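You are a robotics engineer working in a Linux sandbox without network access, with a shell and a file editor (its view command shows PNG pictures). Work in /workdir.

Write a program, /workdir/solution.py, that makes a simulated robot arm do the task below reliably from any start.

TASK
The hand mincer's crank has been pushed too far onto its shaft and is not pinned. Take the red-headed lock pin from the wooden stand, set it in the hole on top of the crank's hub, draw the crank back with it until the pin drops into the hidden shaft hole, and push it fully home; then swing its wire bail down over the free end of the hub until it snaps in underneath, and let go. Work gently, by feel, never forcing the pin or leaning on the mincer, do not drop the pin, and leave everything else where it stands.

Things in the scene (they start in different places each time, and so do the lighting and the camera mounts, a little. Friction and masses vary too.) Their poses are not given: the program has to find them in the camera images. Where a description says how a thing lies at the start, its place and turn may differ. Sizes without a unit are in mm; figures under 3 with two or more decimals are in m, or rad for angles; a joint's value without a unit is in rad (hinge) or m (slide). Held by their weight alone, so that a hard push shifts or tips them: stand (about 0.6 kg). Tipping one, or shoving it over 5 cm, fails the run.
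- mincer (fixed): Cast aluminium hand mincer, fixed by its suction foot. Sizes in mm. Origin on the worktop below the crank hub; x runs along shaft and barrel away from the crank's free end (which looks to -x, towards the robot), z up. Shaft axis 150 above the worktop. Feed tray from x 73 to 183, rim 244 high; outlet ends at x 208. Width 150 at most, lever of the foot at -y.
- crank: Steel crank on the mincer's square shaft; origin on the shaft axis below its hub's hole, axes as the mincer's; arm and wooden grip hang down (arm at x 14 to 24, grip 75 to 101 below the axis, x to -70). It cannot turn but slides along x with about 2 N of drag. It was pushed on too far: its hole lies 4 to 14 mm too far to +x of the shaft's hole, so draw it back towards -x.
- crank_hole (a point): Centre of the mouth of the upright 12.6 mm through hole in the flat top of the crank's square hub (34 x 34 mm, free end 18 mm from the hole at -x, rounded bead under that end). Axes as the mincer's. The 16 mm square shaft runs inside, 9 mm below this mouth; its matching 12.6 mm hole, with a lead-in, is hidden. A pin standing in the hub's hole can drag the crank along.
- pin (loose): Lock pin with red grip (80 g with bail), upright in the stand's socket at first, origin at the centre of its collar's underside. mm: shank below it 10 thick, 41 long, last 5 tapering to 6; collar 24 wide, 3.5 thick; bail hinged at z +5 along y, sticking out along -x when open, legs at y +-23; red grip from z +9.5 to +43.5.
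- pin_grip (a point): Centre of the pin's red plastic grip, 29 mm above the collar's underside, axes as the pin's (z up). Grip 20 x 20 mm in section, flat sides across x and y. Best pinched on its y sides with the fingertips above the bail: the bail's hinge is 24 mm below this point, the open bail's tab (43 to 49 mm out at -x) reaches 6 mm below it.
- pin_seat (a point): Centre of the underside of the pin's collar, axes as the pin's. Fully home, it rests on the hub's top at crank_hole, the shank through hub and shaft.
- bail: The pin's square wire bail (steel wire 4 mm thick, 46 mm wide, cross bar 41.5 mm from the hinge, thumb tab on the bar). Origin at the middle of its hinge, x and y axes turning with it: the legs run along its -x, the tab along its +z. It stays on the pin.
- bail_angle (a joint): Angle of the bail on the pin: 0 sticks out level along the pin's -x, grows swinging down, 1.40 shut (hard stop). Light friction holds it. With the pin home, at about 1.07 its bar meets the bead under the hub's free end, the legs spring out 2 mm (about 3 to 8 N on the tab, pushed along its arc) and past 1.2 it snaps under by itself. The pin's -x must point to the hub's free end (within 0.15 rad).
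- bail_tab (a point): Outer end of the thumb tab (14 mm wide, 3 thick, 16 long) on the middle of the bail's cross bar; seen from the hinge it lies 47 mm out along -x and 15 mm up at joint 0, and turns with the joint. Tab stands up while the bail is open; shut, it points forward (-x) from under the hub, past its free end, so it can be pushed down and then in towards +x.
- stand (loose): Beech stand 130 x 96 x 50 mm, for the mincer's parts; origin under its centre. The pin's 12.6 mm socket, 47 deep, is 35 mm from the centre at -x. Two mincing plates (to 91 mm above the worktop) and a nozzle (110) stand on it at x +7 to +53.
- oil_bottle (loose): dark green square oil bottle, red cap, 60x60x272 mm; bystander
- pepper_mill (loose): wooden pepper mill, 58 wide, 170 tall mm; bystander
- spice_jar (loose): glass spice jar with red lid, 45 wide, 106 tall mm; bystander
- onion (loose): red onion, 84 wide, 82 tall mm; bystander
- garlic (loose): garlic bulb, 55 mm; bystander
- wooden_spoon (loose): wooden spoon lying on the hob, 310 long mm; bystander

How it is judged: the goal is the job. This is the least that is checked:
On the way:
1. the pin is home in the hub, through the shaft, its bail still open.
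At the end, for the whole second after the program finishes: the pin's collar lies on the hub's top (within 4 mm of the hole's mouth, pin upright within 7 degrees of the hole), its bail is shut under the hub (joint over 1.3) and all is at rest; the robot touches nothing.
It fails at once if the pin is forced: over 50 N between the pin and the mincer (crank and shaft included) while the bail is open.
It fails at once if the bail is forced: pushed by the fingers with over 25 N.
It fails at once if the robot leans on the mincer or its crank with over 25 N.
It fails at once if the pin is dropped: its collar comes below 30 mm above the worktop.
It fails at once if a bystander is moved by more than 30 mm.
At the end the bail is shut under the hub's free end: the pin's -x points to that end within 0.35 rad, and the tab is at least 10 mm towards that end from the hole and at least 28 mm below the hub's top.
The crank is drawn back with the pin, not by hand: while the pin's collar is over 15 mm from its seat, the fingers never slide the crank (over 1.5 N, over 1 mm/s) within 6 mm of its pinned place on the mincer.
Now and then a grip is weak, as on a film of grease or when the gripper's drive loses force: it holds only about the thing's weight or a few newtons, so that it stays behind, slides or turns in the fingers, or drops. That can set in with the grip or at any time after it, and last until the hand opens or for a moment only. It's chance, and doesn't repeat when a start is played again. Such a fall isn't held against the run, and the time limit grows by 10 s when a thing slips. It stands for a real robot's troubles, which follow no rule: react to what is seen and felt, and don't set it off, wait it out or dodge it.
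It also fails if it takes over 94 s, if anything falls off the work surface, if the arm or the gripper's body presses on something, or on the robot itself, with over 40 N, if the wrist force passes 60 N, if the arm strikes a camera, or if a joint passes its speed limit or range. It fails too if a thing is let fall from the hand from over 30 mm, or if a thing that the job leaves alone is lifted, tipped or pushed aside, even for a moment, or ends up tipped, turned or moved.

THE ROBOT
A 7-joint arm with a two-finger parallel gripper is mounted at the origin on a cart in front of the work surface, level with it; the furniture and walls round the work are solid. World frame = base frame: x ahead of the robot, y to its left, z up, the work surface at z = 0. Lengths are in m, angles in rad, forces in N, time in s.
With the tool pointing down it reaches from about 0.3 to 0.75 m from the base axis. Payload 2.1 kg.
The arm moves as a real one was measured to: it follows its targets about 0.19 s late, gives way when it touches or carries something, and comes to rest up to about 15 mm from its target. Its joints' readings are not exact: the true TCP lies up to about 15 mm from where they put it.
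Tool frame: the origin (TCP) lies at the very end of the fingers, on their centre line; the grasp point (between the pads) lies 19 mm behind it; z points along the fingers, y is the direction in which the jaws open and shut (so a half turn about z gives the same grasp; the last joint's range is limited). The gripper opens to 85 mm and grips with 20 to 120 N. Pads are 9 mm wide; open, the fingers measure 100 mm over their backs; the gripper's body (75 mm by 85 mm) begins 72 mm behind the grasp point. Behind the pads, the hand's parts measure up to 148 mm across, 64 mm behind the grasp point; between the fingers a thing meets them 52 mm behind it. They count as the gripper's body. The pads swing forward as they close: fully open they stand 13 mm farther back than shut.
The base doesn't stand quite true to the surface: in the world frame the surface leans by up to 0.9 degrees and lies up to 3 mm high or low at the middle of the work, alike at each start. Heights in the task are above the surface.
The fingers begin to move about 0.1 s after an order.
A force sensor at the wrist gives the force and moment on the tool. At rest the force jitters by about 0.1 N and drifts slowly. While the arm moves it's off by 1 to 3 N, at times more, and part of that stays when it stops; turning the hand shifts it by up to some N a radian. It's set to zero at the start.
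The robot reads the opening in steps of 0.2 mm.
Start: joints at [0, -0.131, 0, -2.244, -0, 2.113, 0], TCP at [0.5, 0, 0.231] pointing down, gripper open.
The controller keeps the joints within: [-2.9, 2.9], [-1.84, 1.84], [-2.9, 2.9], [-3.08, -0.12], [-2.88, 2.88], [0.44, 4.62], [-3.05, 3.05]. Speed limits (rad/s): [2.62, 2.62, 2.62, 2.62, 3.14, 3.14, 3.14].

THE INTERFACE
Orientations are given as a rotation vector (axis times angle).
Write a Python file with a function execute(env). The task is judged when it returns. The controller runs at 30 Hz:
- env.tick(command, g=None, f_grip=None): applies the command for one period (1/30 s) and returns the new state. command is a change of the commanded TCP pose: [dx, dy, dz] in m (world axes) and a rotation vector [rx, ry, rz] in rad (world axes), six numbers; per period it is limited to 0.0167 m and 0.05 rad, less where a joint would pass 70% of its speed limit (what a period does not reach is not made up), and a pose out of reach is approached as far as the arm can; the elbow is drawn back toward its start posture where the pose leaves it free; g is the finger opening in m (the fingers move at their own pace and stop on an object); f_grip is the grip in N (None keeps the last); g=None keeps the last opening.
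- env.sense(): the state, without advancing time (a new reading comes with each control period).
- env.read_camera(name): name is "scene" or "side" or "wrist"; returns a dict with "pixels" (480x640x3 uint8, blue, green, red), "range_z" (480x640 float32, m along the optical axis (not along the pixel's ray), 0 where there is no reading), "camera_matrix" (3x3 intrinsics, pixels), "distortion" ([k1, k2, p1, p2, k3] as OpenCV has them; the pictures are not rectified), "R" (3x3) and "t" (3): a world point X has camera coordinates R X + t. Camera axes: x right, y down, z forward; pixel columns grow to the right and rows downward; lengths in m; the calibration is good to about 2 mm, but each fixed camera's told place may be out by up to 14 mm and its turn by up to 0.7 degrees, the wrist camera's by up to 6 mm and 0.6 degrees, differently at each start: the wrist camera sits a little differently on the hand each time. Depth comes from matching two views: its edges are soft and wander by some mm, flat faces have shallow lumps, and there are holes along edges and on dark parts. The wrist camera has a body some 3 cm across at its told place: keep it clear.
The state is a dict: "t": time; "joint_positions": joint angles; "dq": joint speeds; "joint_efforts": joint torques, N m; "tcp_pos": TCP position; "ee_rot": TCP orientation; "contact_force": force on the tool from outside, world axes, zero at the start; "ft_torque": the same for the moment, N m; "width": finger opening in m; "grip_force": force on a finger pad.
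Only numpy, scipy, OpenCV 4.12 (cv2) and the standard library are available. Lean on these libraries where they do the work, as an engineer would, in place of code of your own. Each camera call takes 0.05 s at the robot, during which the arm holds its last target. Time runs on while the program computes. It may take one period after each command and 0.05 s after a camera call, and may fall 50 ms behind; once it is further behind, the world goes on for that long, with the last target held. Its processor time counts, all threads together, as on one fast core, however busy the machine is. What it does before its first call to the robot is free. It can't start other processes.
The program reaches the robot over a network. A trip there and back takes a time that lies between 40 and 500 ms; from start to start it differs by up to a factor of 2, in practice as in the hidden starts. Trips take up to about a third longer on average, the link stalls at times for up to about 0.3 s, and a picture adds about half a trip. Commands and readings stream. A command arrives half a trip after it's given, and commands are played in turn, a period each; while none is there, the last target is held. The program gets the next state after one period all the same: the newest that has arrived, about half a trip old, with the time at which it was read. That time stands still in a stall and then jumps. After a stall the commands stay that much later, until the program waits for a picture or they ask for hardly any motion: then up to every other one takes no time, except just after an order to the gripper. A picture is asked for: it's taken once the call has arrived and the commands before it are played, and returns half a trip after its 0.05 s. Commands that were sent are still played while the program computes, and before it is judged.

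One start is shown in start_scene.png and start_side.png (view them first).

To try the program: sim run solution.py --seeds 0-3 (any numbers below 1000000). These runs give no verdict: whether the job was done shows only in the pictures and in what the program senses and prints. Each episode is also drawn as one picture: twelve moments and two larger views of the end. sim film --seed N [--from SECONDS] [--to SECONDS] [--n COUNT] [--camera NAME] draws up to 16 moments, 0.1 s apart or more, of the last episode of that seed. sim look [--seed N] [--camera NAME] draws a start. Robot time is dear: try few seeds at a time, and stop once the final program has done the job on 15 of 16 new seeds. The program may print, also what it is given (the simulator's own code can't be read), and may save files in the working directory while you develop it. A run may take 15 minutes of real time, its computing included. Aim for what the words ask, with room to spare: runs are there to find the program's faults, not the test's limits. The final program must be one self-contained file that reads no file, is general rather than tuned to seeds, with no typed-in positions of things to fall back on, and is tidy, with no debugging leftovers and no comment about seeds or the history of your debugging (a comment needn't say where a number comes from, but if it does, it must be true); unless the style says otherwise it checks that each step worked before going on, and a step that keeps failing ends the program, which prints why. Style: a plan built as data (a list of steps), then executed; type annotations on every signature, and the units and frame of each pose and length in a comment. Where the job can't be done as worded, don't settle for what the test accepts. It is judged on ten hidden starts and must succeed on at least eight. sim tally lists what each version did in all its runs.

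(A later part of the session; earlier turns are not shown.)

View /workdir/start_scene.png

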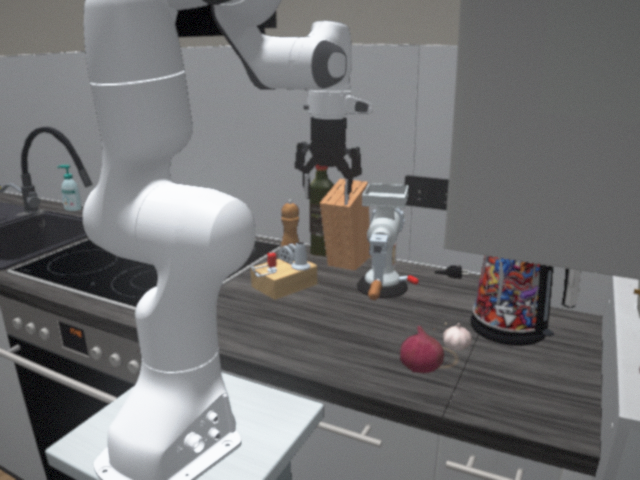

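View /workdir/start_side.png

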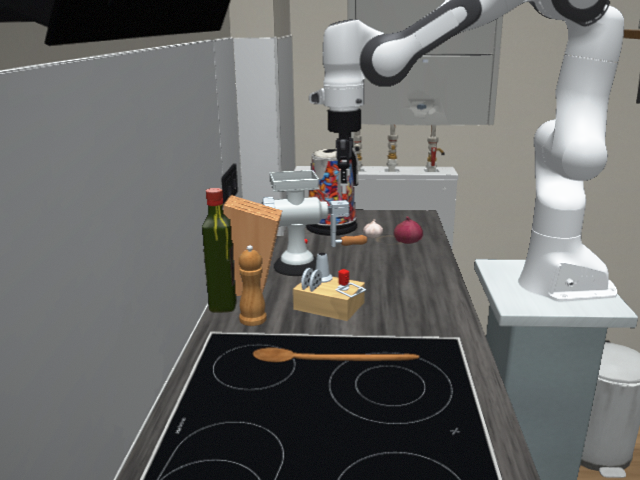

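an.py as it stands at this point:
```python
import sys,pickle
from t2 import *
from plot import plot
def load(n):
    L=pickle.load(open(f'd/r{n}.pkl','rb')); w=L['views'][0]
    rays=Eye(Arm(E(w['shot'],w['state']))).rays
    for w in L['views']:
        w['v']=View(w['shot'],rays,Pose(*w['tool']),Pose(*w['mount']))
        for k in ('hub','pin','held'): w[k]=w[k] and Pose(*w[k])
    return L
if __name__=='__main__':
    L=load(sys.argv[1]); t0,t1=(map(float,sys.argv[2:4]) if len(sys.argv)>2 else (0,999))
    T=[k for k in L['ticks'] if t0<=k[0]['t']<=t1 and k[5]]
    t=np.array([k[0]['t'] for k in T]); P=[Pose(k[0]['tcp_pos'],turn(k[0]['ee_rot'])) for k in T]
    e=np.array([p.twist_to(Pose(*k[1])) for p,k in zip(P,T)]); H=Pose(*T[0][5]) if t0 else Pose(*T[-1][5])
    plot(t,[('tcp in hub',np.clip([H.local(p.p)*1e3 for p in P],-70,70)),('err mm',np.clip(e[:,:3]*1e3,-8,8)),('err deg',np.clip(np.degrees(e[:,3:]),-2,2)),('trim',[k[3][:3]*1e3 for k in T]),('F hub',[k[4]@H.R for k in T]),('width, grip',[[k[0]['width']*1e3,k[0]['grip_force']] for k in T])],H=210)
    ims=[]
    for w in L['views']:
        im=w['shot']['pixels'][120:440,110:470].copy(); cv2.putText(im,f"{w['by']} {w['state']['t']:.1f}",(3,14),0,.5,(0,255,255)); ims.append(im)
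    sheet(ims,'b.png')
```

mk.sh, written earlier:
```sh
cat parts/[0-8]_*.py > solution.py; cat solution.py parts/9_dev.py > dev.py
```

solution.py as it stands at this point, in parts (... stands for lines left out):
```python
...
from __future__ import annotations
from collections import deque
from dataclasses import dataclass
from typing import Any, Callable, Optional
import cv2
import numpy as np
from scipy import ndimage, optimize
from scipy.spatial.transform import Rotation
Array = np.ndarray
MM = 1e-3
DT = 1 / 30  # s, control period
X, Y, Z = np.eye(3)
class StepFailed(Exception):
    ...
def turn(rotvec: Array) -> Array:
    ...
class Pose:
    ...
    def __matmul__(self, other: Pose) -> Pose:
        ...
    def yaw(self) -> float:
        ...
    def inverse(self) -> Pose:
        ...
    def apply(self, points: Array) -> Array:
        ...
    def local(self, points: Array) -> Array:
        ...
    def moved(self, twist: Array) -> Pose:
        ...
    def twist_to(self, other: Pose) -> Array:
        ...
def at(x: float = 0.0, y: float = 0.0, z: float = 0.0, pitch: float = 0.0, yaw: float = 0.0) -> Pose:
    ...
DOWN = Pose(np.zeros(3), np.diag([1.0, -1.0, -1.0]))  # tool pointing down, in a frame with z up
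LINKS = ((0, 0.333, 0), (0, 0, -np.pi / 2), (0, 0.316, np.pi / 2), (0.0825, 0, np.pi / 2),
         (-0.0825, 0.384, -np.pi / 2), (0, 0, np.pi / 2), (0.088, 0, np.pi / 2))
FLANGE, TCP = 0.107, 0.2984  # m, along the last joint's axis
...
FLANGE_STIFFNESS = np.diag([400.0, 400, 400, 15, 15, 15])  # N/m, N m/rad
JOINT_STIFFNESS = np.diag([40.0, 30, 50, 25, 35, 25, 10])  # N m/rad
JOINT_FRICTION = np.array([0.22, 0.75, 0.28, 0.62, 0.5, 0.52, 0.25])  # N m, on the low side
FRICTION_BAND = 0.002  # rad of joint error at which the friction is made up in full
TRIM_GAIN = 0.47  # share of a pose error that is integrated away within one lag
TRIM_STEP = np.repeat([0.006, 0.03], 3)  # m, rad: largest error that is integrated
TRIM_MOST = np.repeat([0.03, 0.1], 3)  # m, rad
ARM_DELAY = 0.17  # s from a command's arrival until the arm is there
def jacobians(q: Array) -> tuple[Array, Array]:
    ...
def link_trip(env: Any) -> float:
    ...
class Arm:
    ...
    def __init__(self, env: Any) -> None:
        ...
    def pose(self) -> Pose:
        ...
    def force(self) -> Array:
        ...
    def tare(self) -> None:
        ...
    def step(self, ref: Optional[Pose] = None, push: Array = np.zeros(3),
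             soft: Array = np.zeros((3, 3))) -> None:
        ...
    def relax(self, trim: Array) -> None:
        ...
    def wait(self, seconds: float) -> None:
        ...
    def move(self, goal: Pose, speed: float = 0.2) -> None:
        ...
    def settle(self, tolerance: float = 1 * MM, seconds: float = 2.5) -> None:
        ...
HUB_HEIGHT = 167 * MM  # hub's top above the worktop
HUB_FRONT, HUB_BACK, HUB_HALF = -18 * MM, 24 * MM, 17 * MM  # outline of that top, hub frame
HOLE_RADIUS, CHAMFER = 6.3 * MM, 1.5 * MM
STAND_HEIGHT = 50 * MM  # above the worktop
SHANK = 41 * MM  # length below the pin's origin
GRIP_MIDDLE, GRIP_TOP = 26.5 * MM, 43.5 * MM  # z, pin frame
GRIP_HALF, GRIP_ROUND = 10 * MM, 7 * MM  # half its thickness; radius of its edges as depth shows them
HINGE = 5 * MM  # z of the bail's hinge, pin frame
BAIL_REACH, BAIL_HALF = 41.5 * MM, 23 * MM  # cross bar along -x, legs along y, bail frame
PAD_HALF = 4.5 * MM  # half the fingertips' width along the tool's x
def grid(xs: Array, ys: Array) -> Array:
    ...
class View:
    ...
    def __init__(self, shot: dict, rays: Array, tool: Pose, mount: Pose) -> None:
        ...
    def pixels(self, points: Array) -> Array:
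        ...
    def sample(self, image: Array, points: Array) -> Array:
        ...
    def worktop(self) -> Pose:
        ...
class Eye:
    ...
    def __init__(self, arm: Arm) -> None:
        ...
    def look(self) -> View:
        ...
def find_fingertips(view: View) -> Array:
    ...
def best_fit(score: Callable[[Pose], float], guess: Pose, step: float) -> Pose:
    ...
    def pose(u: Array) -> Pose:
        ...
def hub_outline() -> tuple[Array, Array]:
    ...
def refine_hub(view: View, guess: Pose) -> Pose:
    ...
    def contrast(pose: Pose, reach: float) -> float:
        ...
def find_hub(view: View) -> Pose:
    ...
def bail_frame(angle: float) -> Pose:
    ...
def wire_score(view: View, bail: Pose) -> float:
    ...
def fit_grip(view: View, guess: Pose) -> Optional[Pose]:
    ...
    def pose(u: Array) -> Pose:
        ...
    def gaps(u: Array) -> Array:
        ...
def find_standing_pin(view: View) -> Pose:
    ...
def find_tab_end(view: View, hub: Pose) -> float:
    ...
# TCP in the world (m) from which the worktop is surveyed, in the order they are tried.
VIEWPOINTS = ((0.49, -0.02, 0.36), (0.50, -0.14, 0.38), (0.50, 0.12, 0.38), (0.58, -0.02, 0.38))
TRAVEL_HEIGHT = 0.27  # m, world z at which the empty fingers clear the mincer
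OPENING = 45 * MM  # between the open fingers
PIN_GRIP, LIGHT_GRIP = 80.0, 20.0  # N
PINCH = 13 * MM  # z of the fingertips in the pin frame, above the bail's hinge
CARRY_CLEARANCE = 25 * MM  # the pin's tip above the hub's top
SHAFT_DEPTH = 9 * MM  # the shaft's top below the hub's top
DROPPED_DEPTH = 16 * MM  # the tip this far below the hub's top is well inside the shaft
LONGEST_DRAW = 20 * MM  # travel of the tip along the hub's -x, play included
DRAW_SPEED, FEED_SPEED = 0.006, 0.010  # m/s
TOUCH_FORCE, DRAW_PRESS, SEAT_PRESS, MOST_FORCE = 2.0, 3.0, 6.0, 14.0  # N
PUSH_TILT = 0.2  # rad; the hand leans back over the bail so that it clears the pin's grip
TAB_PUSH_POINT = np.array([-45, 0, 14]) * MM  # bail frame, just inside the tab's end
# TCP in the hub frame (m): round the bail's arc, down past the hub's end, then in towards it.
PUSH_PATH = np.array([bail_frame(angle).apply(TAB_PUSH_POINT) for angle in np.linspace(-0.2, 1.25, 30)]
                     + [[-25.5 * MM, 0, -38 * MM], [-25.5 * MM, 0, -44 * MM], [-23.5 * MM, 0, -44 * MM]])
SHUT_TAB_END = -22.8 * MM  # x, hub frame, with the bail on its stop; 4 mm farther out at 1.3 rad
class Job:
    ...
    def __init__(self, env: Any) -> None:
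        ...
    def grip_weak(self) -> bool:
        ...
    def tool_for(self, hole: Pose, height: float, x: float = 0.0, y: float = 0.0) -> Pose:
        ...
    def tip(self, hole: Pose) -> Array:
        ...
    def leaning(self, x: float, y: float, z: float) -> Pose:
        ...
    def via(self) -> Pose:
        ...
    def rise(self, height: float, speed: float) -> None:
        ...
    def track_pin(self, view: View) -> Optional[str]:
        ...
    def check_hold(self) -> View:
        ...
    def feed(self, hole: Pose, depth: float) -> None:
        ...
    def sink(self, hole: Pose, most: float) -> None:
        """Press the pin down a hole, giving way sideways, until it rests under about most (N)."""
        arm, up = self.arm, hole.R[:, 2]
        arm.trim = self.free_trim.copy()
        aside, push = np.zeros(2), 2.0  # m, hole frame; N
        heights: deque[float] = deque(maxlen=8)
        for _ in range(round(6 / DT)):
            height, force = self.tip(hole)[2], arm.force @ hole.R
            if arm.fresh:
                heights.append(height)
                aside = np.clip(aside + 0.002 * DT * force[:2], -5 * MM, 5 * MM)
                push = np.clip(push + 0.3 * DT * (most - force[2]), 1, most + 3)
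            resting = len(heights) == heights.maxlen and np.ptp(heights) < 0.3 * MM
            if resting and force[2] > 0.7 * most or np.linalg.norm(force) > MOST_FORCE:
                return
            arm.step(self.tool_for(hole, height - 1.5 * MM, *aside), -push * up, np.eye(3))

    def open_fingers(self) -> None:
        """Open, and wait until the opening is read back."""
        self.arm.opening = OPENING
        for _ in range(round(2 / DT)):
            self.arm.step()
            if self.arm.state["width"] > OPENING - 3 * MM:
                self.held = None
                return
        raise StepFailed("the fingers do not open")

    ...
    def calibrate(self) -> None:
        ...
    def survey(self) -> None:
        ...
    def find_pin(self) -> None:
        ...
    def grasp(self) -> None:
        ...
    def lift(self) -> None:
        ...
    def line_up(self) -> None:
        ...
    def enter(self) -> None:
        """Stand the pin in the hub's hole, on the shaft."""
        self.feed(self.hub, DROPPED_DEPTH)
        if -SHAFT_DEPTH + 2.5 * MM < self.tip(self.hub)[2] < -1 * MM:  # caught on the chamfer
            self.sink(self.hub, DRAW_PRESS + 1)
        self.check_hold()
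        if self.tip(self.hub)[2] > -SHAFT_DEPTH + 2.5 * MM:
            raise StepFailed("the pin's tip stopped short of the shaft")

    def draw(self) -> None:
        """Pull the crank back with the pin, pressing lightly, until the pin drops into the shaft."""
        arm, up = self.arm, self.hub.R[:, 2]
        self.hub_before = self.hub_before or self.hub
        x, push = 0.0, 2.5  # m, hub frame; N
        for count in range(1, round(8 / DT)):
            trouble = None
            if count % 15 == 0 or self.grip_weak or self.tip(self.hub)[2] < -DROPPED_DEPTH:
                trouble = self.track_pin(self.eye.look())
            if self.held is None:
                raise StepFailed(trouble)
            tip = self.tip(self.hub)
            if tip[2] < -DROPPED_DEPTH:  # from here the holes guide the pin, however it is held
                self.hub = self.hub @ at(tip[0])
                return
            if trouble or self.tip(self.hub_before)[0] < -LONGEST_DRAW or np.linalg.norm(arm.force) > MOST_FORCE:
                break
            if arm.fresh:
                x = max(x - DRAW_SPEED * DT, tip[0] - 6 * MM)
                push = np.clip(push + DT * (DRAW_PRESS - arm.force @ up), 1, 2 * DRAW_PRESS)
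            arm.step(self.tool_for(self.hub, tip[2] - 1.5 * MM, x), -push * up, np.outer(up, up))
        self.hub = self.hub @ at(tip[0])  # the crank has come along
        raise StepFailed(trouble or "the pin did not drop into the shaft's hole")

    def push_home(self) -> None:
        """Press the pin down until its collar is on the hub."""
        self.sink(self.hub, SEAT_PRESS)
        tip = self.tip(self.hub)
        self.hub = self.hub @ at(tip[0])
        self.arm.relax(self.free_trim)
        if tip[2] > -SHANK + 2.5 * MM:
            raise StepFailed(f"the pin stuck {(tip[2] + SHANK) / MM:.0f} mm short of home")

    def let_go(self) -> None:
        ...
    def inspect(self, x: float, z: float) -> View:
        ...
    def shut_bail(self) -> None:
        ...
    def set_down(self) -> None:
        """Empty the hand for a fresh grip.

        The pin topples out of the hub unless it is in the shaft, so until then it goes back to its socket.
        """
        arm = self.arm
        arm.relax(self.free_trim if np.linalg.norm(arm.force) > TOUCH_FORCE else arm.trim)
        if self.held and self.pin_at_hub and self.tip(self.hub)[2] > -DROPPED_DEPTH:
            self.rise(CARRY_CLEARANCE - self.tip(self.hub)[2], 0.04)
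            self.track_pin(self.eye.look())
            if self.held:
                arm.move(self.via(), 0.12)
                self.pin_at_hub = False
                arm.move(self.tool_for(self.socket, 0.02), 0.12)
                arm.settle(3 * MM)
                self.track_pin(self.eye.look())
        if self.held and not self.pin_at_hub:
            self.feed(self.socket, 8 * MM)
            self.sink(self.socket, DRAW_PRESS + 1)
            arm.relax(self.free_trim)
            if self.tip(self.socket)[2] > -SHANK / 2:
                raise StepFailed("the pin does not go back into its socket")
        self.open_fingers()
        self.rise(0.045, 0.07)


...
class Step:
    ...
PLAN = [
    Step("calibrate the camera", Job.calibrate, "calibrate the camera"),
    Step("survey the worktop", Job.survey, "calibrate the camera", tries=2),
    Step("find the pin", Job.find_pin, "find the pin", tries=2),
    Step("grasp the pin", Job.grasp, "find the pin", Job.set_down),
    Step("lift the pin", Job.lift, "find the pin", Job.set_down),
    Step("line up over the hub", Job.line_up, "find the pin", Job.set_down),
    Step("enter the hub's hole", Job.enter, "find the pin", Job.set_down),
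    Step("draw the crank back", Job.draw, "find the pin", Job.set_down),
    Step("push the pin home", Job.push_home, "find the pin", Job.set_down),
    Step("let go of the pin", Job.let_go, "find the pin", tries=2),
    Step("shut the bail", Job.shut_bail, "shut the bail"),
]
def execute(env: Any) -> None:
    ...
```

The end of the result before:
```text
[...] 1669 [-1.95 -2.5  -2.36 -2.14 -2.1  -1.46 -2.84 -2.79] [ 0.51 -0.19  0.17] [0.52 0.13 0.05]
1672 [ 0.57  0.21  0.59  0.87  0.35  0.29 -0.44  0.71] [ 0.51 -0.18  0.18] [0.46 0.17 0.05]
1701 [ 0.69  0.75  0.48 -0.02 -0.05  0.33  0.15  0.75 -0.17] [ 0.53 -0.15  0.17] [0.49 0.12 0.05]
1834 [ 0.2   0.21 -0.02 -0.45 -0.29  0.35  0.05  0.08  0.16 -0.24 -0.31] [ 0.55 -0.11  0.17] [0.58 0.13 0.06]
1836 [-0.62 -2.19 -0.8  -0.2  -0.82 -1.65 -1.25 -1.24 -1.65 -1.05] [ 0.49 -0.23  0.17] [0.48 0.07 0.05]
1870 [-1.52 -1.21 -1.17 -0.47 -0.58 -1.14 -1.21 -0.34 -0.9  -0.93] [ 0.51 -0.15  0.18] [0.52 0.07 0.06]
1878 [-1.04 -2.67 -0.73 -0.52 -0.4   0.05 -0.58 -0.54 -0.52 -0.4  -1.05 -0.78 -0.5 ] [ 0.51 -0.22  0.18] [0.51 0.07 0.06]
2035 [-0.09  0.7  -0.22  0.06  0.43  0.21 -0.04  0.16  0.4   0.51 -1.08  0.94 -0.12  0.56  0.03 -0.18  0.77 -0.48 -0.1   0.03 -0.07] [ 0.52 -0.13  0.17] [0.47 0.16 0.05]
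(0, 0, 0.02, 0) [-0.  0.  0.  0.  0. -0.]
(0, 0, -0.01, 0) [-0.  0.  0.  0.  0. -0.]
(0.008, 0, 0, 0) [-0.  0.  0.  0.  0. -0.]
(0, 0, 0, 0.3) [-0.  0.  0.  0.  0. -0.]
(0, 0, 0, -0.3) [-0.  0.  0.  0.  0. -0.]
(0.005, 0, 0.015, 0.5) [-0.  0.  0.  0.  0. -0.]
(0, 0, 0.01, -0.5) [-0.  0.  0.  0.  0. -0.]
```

```bash
cd /workdir; mkf(){ cat dev.py fault.py > $1; printf "WHEN = lambda n, j: $2\nWIDTH = $3\n" >> $1; }
mkf fE.py "'draw' in n and j.tip(j.hub)[0] < -0.002" 0.01995
cp dev.py fF.py; cat >> fF.py <<'E'
_c = {'hub': 0, 'home': 0, 'bail': 0}
_fh = find_hub
def find_hub(v):
    _c['hub'] += 1; h = _fh(v) if _c['hub'] != 3 else None
    if _c['hub'] < 4: raise StepFailed('injected')
    return h
_sink = Job.sink
def sink(j, hole, most):
    _c['home'] += 1
    if _c['home'] > 1: _sink(j, hole, most)
Job.sink = sink
_P = PUSH_PATH; PUSH_PATH = _P[:25]
_ins = Job.inspect
def ins(j, x, z):
    global PUSH_PATH
    if z == 0.05: PUSH_PATH = _P
    return _ins(j, x, z)
Job.inspect = ins
E
sim run fE.py --seeds 7 | grep -v '^1 run'; sim run fF.py --seeds 8 | grep -v '^1 run'
```

```text
seed 7: ran (69.31 s, 1.26 s of it while the program computed)
  peaks (forces smoothed over 0.04 s; joint_speed as a share of its limit): {'wrist_N': 6.34, 'joint_speed': 0.35}
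  printed:
      [2.5] survey the worktop lag 7 hub [ 0.53 -0.15  0.17] -0.12 pin [0.48 0.12 0.05] -0.03
      [20.4] enter the hub's hole tip [ 0.43 -0.2  -8.83] F [-0.31  0.26  2.25]
      FAULT on 22.1583
    22.4 s: could not draw the crank back: the grip has lost its force
      [49.0] enter the hub's hole tip [ 0.18 -0.   -8.87] F [-0.43  0.02  2.41]
      [51.8] draw the crank back tip [ -0.     0.33 -18.71] F [ 2.36 -0.31  0.81]
      [53.7] push the pin home tip [  0.36   0.1  -40.69] F [-0.2   0.03  1.15]
      tab end -21.3
    67.5 s: done, the pin is seen home and its bail shut
    LOG d/r2217.pkl
seed 7 drawn, picture: /workdir/pics/film_32_7.png
seed 8: ran (40.18 s, 0.42 s of it while the program computed)
  peaks (forces smoothed over 0.04 s; joint_speed as a share of its limit): {'wrist_N': 12.92, 'joint_speed': 0.31}
  printed:
      [7.7] survey the worktop lag 6 hub [ 0.48 -0.06  0.17] -0.05 pin [0.46 0.17 0.05] -0.23
      [23.7] enter the hub's hole tip [ 0.35 -0.2  -8.78] F [-0.35  0.07  2.  ]
    29.5 s: could not draw the crank back: the pin did not drop into the shaft's hole
    Stopped: could not recover: the pin does not go back into its socket
    LOG d/r2239.pkl
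seed 8 drawn, picture: /workdir/pics/film_33_8.png
```

```bash
cd /workdir; python3 an.py 2239 21 32; cat > t8.py <<'E'
from an import *
L=load(2239); ims=[]
for w in L['views']:
    if 21<w['state']['t']<31:
        v=w['v']; f=fit_grip(v,v.tool@w['held']); H=refine_hub(v,w['hub']); print(round(w['state']['t'],1),w['held'].twist_to(v.tool.inverse()@f)*1e3,w['hub'].local(H.p)*1e3,H.local(f.apply(-SHANK*Z))*1e3)
        ims.append(crop(v,H,hub_outline()[0],60,3))
sheet(ims,'b.png')
E
python3 t8.py
```

View /workdir/a.png

View /workdir/b.png

```text
23.7 [0.05 0.   0.02 0.   3.67 0.  ] [-0.26  0.17 -0.  ] [ 0.87 -0.38 -8.8 ]
24.2 [ 0.09 -0.   -0.01  0.    6.18 -0.  ] [-0.33  0.19 -0.08] [ 1.03 -0.41 -8.82]
24.9 [ 0.54 -0.    0.01 -0.   18.72 -0.  ] [-0.63  0.29 -0.09] [ 0.4  -0.58 -8.76]
25.5 [ 0.56  0.    0.02 -0.   21.98 -0.  ] [-5.31  0.34 -0.01] [ 0.48 -0.43 -9.92]
26.1 [ 0.46  0.   -0.07 -0.   15.1  -0.  ] [-10.46   0.55   0.06] [  0.32  -0.54 -13.96]
26.8 [ 0.24 -0.   -0.04 -0.    9.25 -0.  ] [-10.5    0.61   0.07] [ -0.25  -0.58 -13.91]
27.4 [ 0.2  -0.   -0.   -0.    6.91 -0.  ] [-11.25   0.62   0.03] [ -0.72  -0.59 -13.72]
28.1 [ 0.59 -0.    0.02  0.   21.09  0.  ] [-11.98   0.66  -0.03] [ -0.16  -0.59 -12.9 ]
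28.7 [ 0.91  0.    0.02  0.   26.55 -0.  ] [-13.21   0.67  -0.02] [  0.09  -0.63 -10.82]
29.3 [ 0.79  0.   -0.01 -0.   23.54  0.  ] [-8.22  0.04  0.  ] [-12.47  -0.82  -8.81]
30.5 [ 0.53  0.   -0.02 -0.   17.5  -0.  ] [3.7  0.19 0.41] [-2.47 -0.38 19.92]
```

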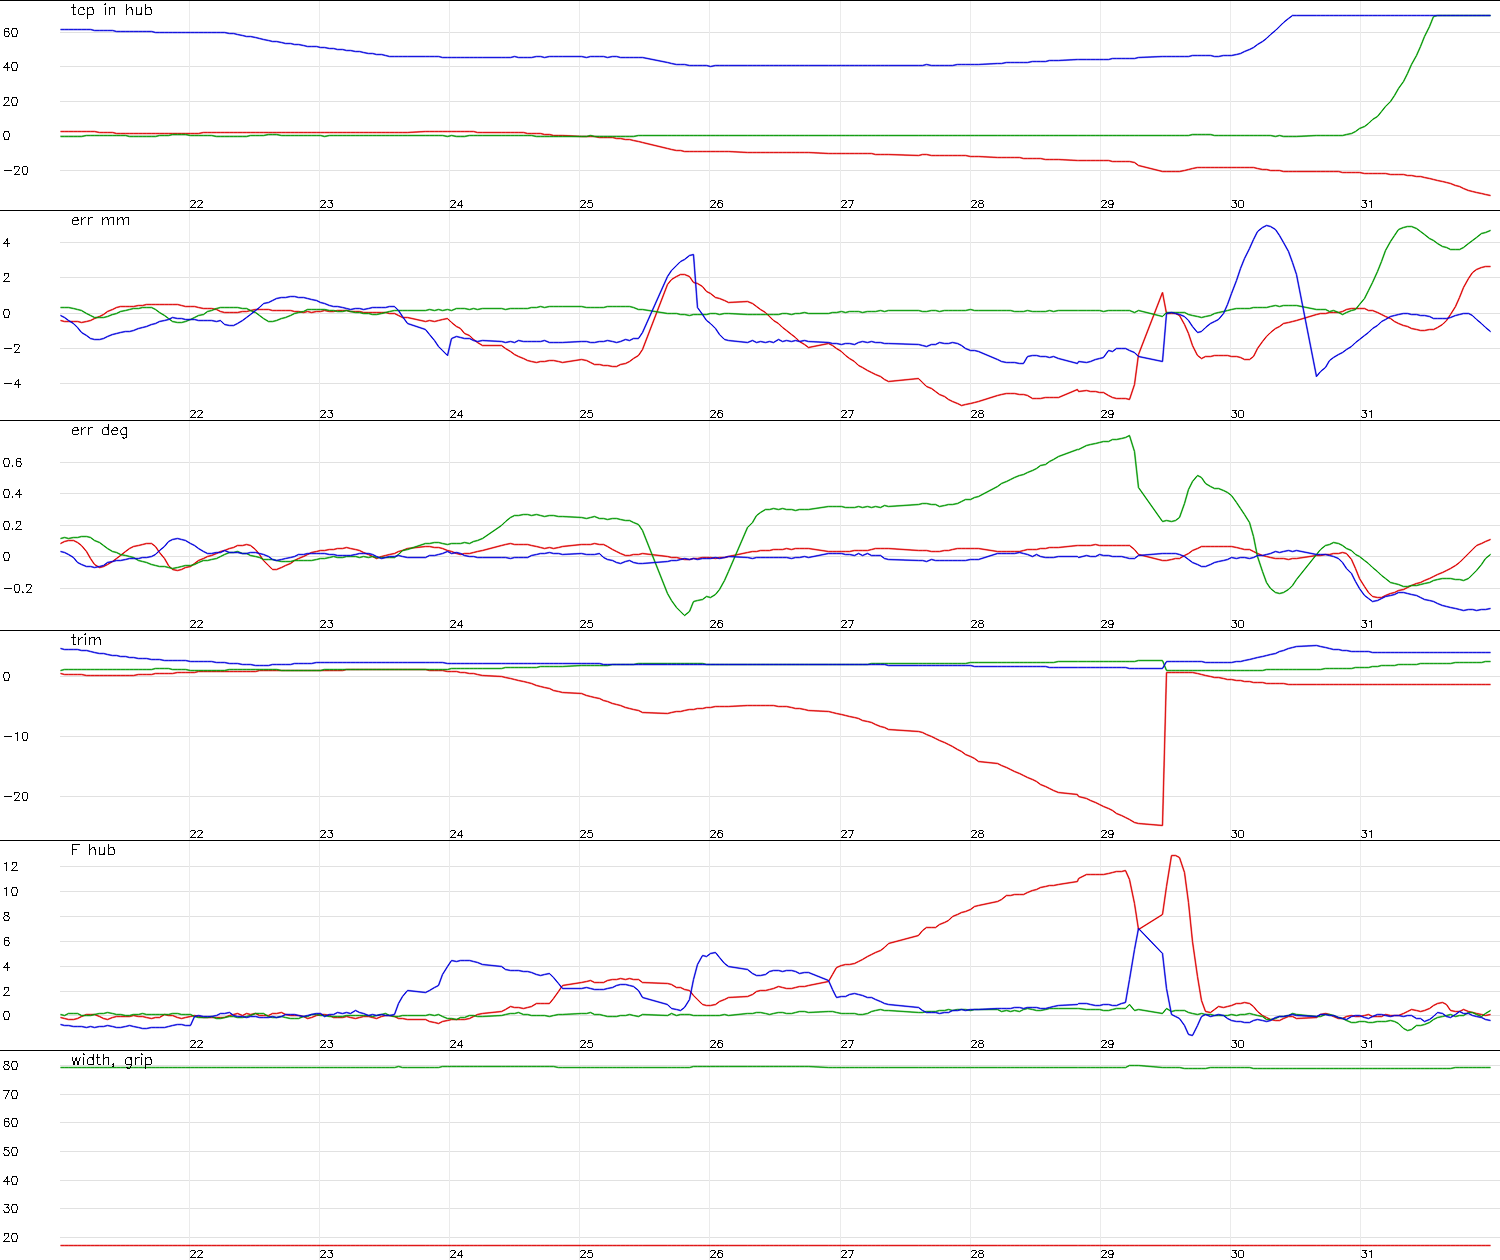

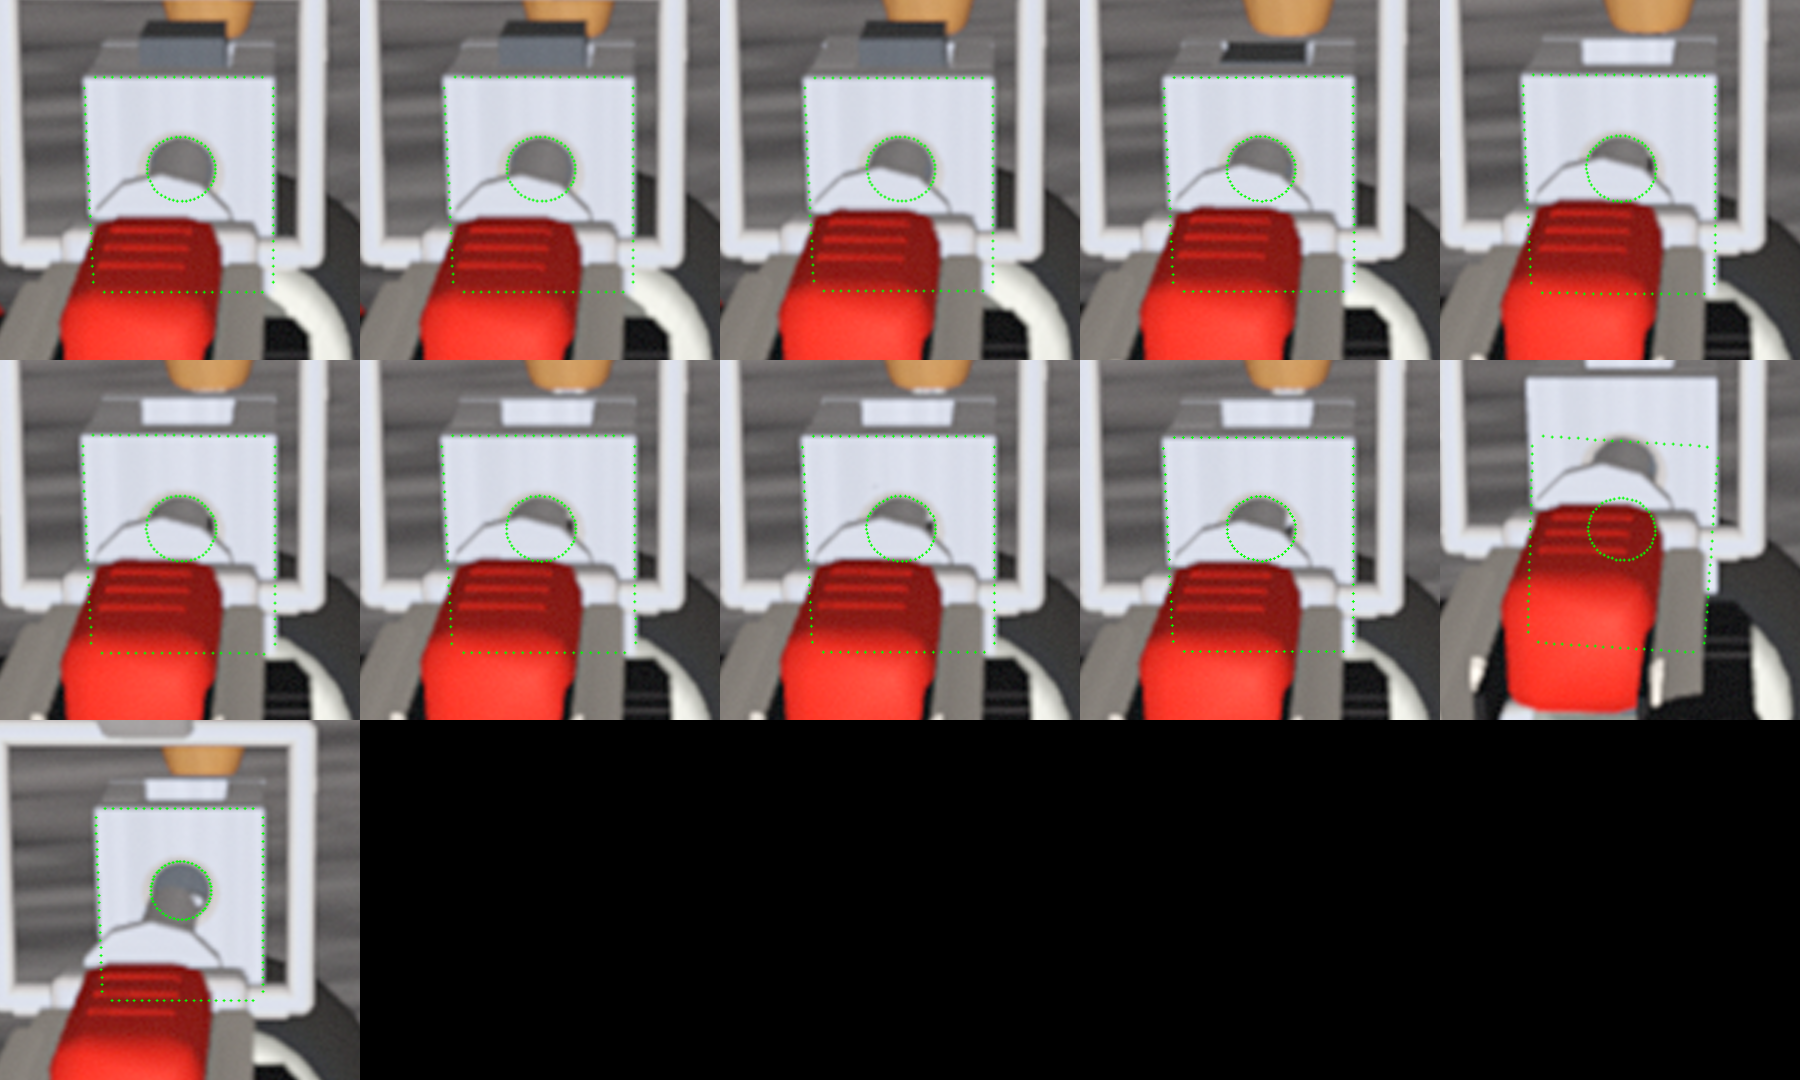

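```bash
cd /workdir; python3 - <<'E'
def rep(s,a,b):
    assert s.count(a)==1,(s.count(a),a); return s.replace(a,b)
p='parts/3_job.py'; s=open(p).read()
s=rep(s,"DROPPED_DEPTH = 16 * MM  # the tip this far below the hub's top is well inside the shaft\n","""ENTERED_DEPTH = 6.5 * MM  # tip below the hub's top: past the hub's chamfer
DIPPED_DEPTH = 12 * MM  # the same: in the lead-in of the shaft's hole
SAFE_DEPTH = 20 * MM  # tip below a hole's mouth: the pin stands by itself
HOME_DEPTH = SHANK - 2.5 * MM  # the same: the collar is down
""")
s=rep(s,"SHAFT_DEPTH = 9 * MM  # the shaft's top below the hub's top\n","")
s=rep(s,"TOUCH_FORCE, DRAW_PRESS, SEAT_PRESS, MOST_FORCE = 2.0, 3.0, 6.0, 14.0  # N","TOUCH_FORCE, DRAW_PRESS, ROCK_FORCE, SEAT_PRESS, MOST_FORCE = 2.0, 3.0, 3.5, 6.0, 14.0  # N")
a=s.index("    def sink("); b=s.index("    def open_fingers")
s=s[:a]+'''    def sink(self, hole: Pose, depth: float, most: float) -> None:
        """Press the pin down a hole with about most (N) until it rests deeper than depth (m).

        The hand gives way sideways, and rocks along the hole's x if the pin catches higher up.
        """
        arm, along, up = self.arm, hole.R[:, 0], hole.R[:, 2]
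        arm.trim = self.free_trim.copy()
        aside, push, caught = self.tip(hole)[:2], 2.0, 0.0  # m, hole frame; N; s
        heights: deque[float] = deque(maxlen=8)
        for _ in range(round(7 / DT)):
            height, force = self.tip(hole)[2], arm.force @ hole.R
            heights.extend([height] * arm.fresh)
            resting = len(heights) == heights.maxlen and np.ptp(heights) < 0.3 * MM and force[2] > 0.5 * most
            if (resting and height < -depth) or np.linalg.norm(force) > MOST_FORCE:
                return
            if arm.fresh:
                aside = np.clip(aside + 0.002 * DT * force[:2], -6 * MM, 6 * MM)
                push = np.clip(push + 0.3 * DT * (most - force[2]), 1, most + 3)
                caught = caught + DT if resting or (caught and np.ptp(heights) < 1.5 * MM) else 0.0
            rock = ROCK_FORCE * np.sin(2 * np.pi * caught / 1.5)
            arm.step(self.tool_for(hole, height - 1.5 * MM, *aside), rock * along - push * up, np.eye(3))

'''+s[b:]
s=rep(s,"""        self.feed(self.hub, DROPPED_DEPTH)
        if -SHAFT_DEPTH + 2.5 * MM < self.tip(self.hub)[2] < -1 * MM:  # caught on the chamfer
            self.sink(self.hub, DRAW_PRESS + 1)
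""","""        self.feed(self.hub, DIPPED_DEPTH)
        if -ENTERED_DEPTH < self.tip(self.hub)[2] < -1 * MM:  # caught on the chamfer
            self.sink(self.hub, ENTERED_DEPTH, DRAW_PRESS + 1)
""")
s=rep(s,"> -SHAFT_DEPTH + 2.5 * MM:","> -ENTERED_DEPTH:")
a=s.index("    def draw("); b=s.index("    def push_home")
s=s[:a]+'''    def draw(self) -> None:
        """Pull the crank back with the pin, pressing lightly, until the tip dips into the shaft's hole.

        Pulling on from there would lever the tip out again over the hole's far side.
        """
        arm, hole = self.arm, self.hub
        up = hole.R[:, 2]
        self.hub_before = self.hub_before or hole
        x, push = 0.0, 2.5  # m, along the hole's x; N
        for count in range(1, round(8 / DT)):
            tip = self.tip(hole)
            self.hub = hole @ at(tip[0])  # the crank comes along
            if tip[2] < -DIPPED_DEPTH:
                arm.relax(self.free_trim)
                self.check_hold()  # a pin sliding up the fingers would feel the same
                self.hub = hole @ at(self.tip(hole)[0])
                return
            if count % 15 == 0 or self.grip_weak:
                self.check_hold()
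            if self.tip(self.hub_before)[0] < -LONGEST_DRAW or np.linalg.norm(arm.force) > MOST_FORCE:
                break
            if arm.fresh:
                x = max(x - DRAW_SPEED * DT, tip[0] - 5 * MM)
                push = np.clip(push + DT * (DRAW_PRESS - arm.force @ up), 1, 2 * DRAW_PRESS)
            arm.step(self.tool_for(hole, tip[2] - 1.5 * MM, x), -push * up, np.outer(up, up))
        raise StepFailed("the pin did not drop into the shaft's hole")

'''+s[b:]
s=rep(s,"self.sink(self.hub, SEAT_PRESS)","self.sink(self.hub, HOME_DEPTH, SEAT_PRESS)")
s=rep(s,"if tip[2] > -SHANK + 2.5 * MM:","if tip[2] > -HOME_DEPTH:")
s=rep(s,"""        if self.held and self.pin_at_hub and self.tip(self.hub)[2] > -DROPPED_DEPTH:
""","""        if self.held:
            self.track_pin(self.eye.look())
        if self.held and self.pin_at_hub and self.tip(self.hub)[2] > -SAFE_DEPTH:
""")
s=rep(s,"self.sink(self.socket, DRAW_PRESS + 1)","self.sink(self.socket, SAFE_DEPTH, DRAW_PRESS + 1)")
s=rep(s,"> -SHANK / 2:","> -SAFE_DEPTH:")
s=rep(s,"DRAW_SPEED, FEED_SPEED = 0.006, 0.010","DRAW_SPEED, FEED_SPEED = 0.005, 0.010")
s=rep(s,"            heights.extend([height] * arm.fresh)\n","            if arm.fresh:\n                heights.append(height)\n")
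open(p,'w').write(s)
E
sh mk.sh; awk 'length>120' solution.py; cp dev.py fG.py; cat >> fG.py <<'E'
DRAW_SPEED = 0.02
DIPPED_DEPTH = 0.0135
E
cp dev.py fF.py; cat >> fF.py <<'E'
_c = {'home': 0}
_sink = Job.sink
def sink(j, hole, d, most):
    _sink(j, hole, d, most); _c['home'] += 1
    if _c['home'] == 1: raise StepFailed('injected')
Job.sink = sink
_P = PUSH_PATH; PUSH_PATH = _P[:25]
_ins = Job.inspect
def ins(j, x, z):
    global PUSH_PATH
    if z == 0.05: PUSH_PATH = _P
    return _ins(j, x, z)
Job.inspect = ins
E
sim run fG.py --seeds 7-8 | grep -v 'drawn'; sim run fF.py --seeds 8 | grep -v '^1 run'
```

```text
seed 7: ran (40.63 s, 0.62 s of it while the program computed)
  peaks (forces smoothed over 0.04 s; joint_speed as a share of its limit): {'wrist_N': 6.86, 'joint_speed': 0.35}
  printed:
      [2.5] survey the worktop lag 7 hub [ 0.53 -0.15  0.17] -0.11 pin [0.49 0.12 0.05] -0.04
      [20.7] enter the hub's hole tip [ 0.45 -0.22 -8.93] F [-0.48  0.14  2.19]
      [23.1] draw the crank back tip [  0.     0.43 -15.98] F [ 0.26  0.06 -0.25]
      [25.0] push the pin home tip [  0.49   0.18 -40.75] F [0.   0.09 1.26]
      tab end -22.2
    39.0 s: done, the pin is seen home and its bail shut
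    LOG d/r2326.pkl
seed 8: ran (37.07 s, 0.42 s of it while the program computed)
  peaks (forces smoothed over 0.04 s; joint_speed as a share of its limit): {'wrist_N': 7.04, 'joint_speed': 0.33}
  printed:
      [2.3] survey the worktop lag 6 hub [ 0.48 -0.06  0.17] -0.05 pin [0.46 0.17 0.05] -0.23
      [18.4] enter the hub's hole tip [ 0.39 -0.04 -8.76] F [-0.28  0.03  2.1 ]
      [20.3] draw the crank back tip [ -0.    -0.05 -16.33] F [ 1.69  0.26 -0.23]
      [22.1] push the pin home tip [  0.68   0.1  -40.57] F [-0.64 -0.01  2.09]
      tab end -21.8
    35.5 s: done, the pin is seen home and its bail shut
    LOG d/r2327.pkl
2 run
seed 8: ran (61.66 s, 0.7 s of it while the program computed)
  peaks (forces smoothed over 0.04 s; joint_speed as a share of its limit): {'wrist_N': 7.97, 'joint_speed': 0.33}
  printed:
      [2.3] survey the worktop lag 6 hub [ 0.48 -0.06  0.17] -0.05 pin [0.46 0.17 0.05] -0.23
      [18.5] enter the hub's hole tip [ 0.32 -0.28 -8.84] F [-0.36  0.11  2.12]
      [20.8] draw the crank back tip [ -0.    -0.02 -14.86] F [ 0.66 -0.01 -0.17]
    22.4 s: could not push the pin home: injected
      [29.0] grasp the pin tip [  1.25   0.09 -40.4 ] F [-0.09 -0.11  0.14]
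      [30.4] lift the pin tip [0.25 0.11 0.59] F [-0.31 -0.31 -0.25]
      [36.3] enter the hub's hole tip [ -0.01   0.23 -11.99] F [0.06 0.15 0.27]
      [36.6] draw the crank back tip [  0.     0.3  -14.75] F [ 0.   -0.1  -0.21]
      [38.5] push the pin home tip [  0.08   0.56 -40.84] F [-0.39  0.19  1.71]
      tab end -35.8
    49.1 s: could not shut the bail: the tab is not seen on its stop: it ends 36 mm from the hole
      tab end -22.7
    60.1 s: done, the pin is seen home and its bail shut
    LOG d/r2361.pkl
seed 8 drawn, picture: /workdir/pics/film_36_8.png
```

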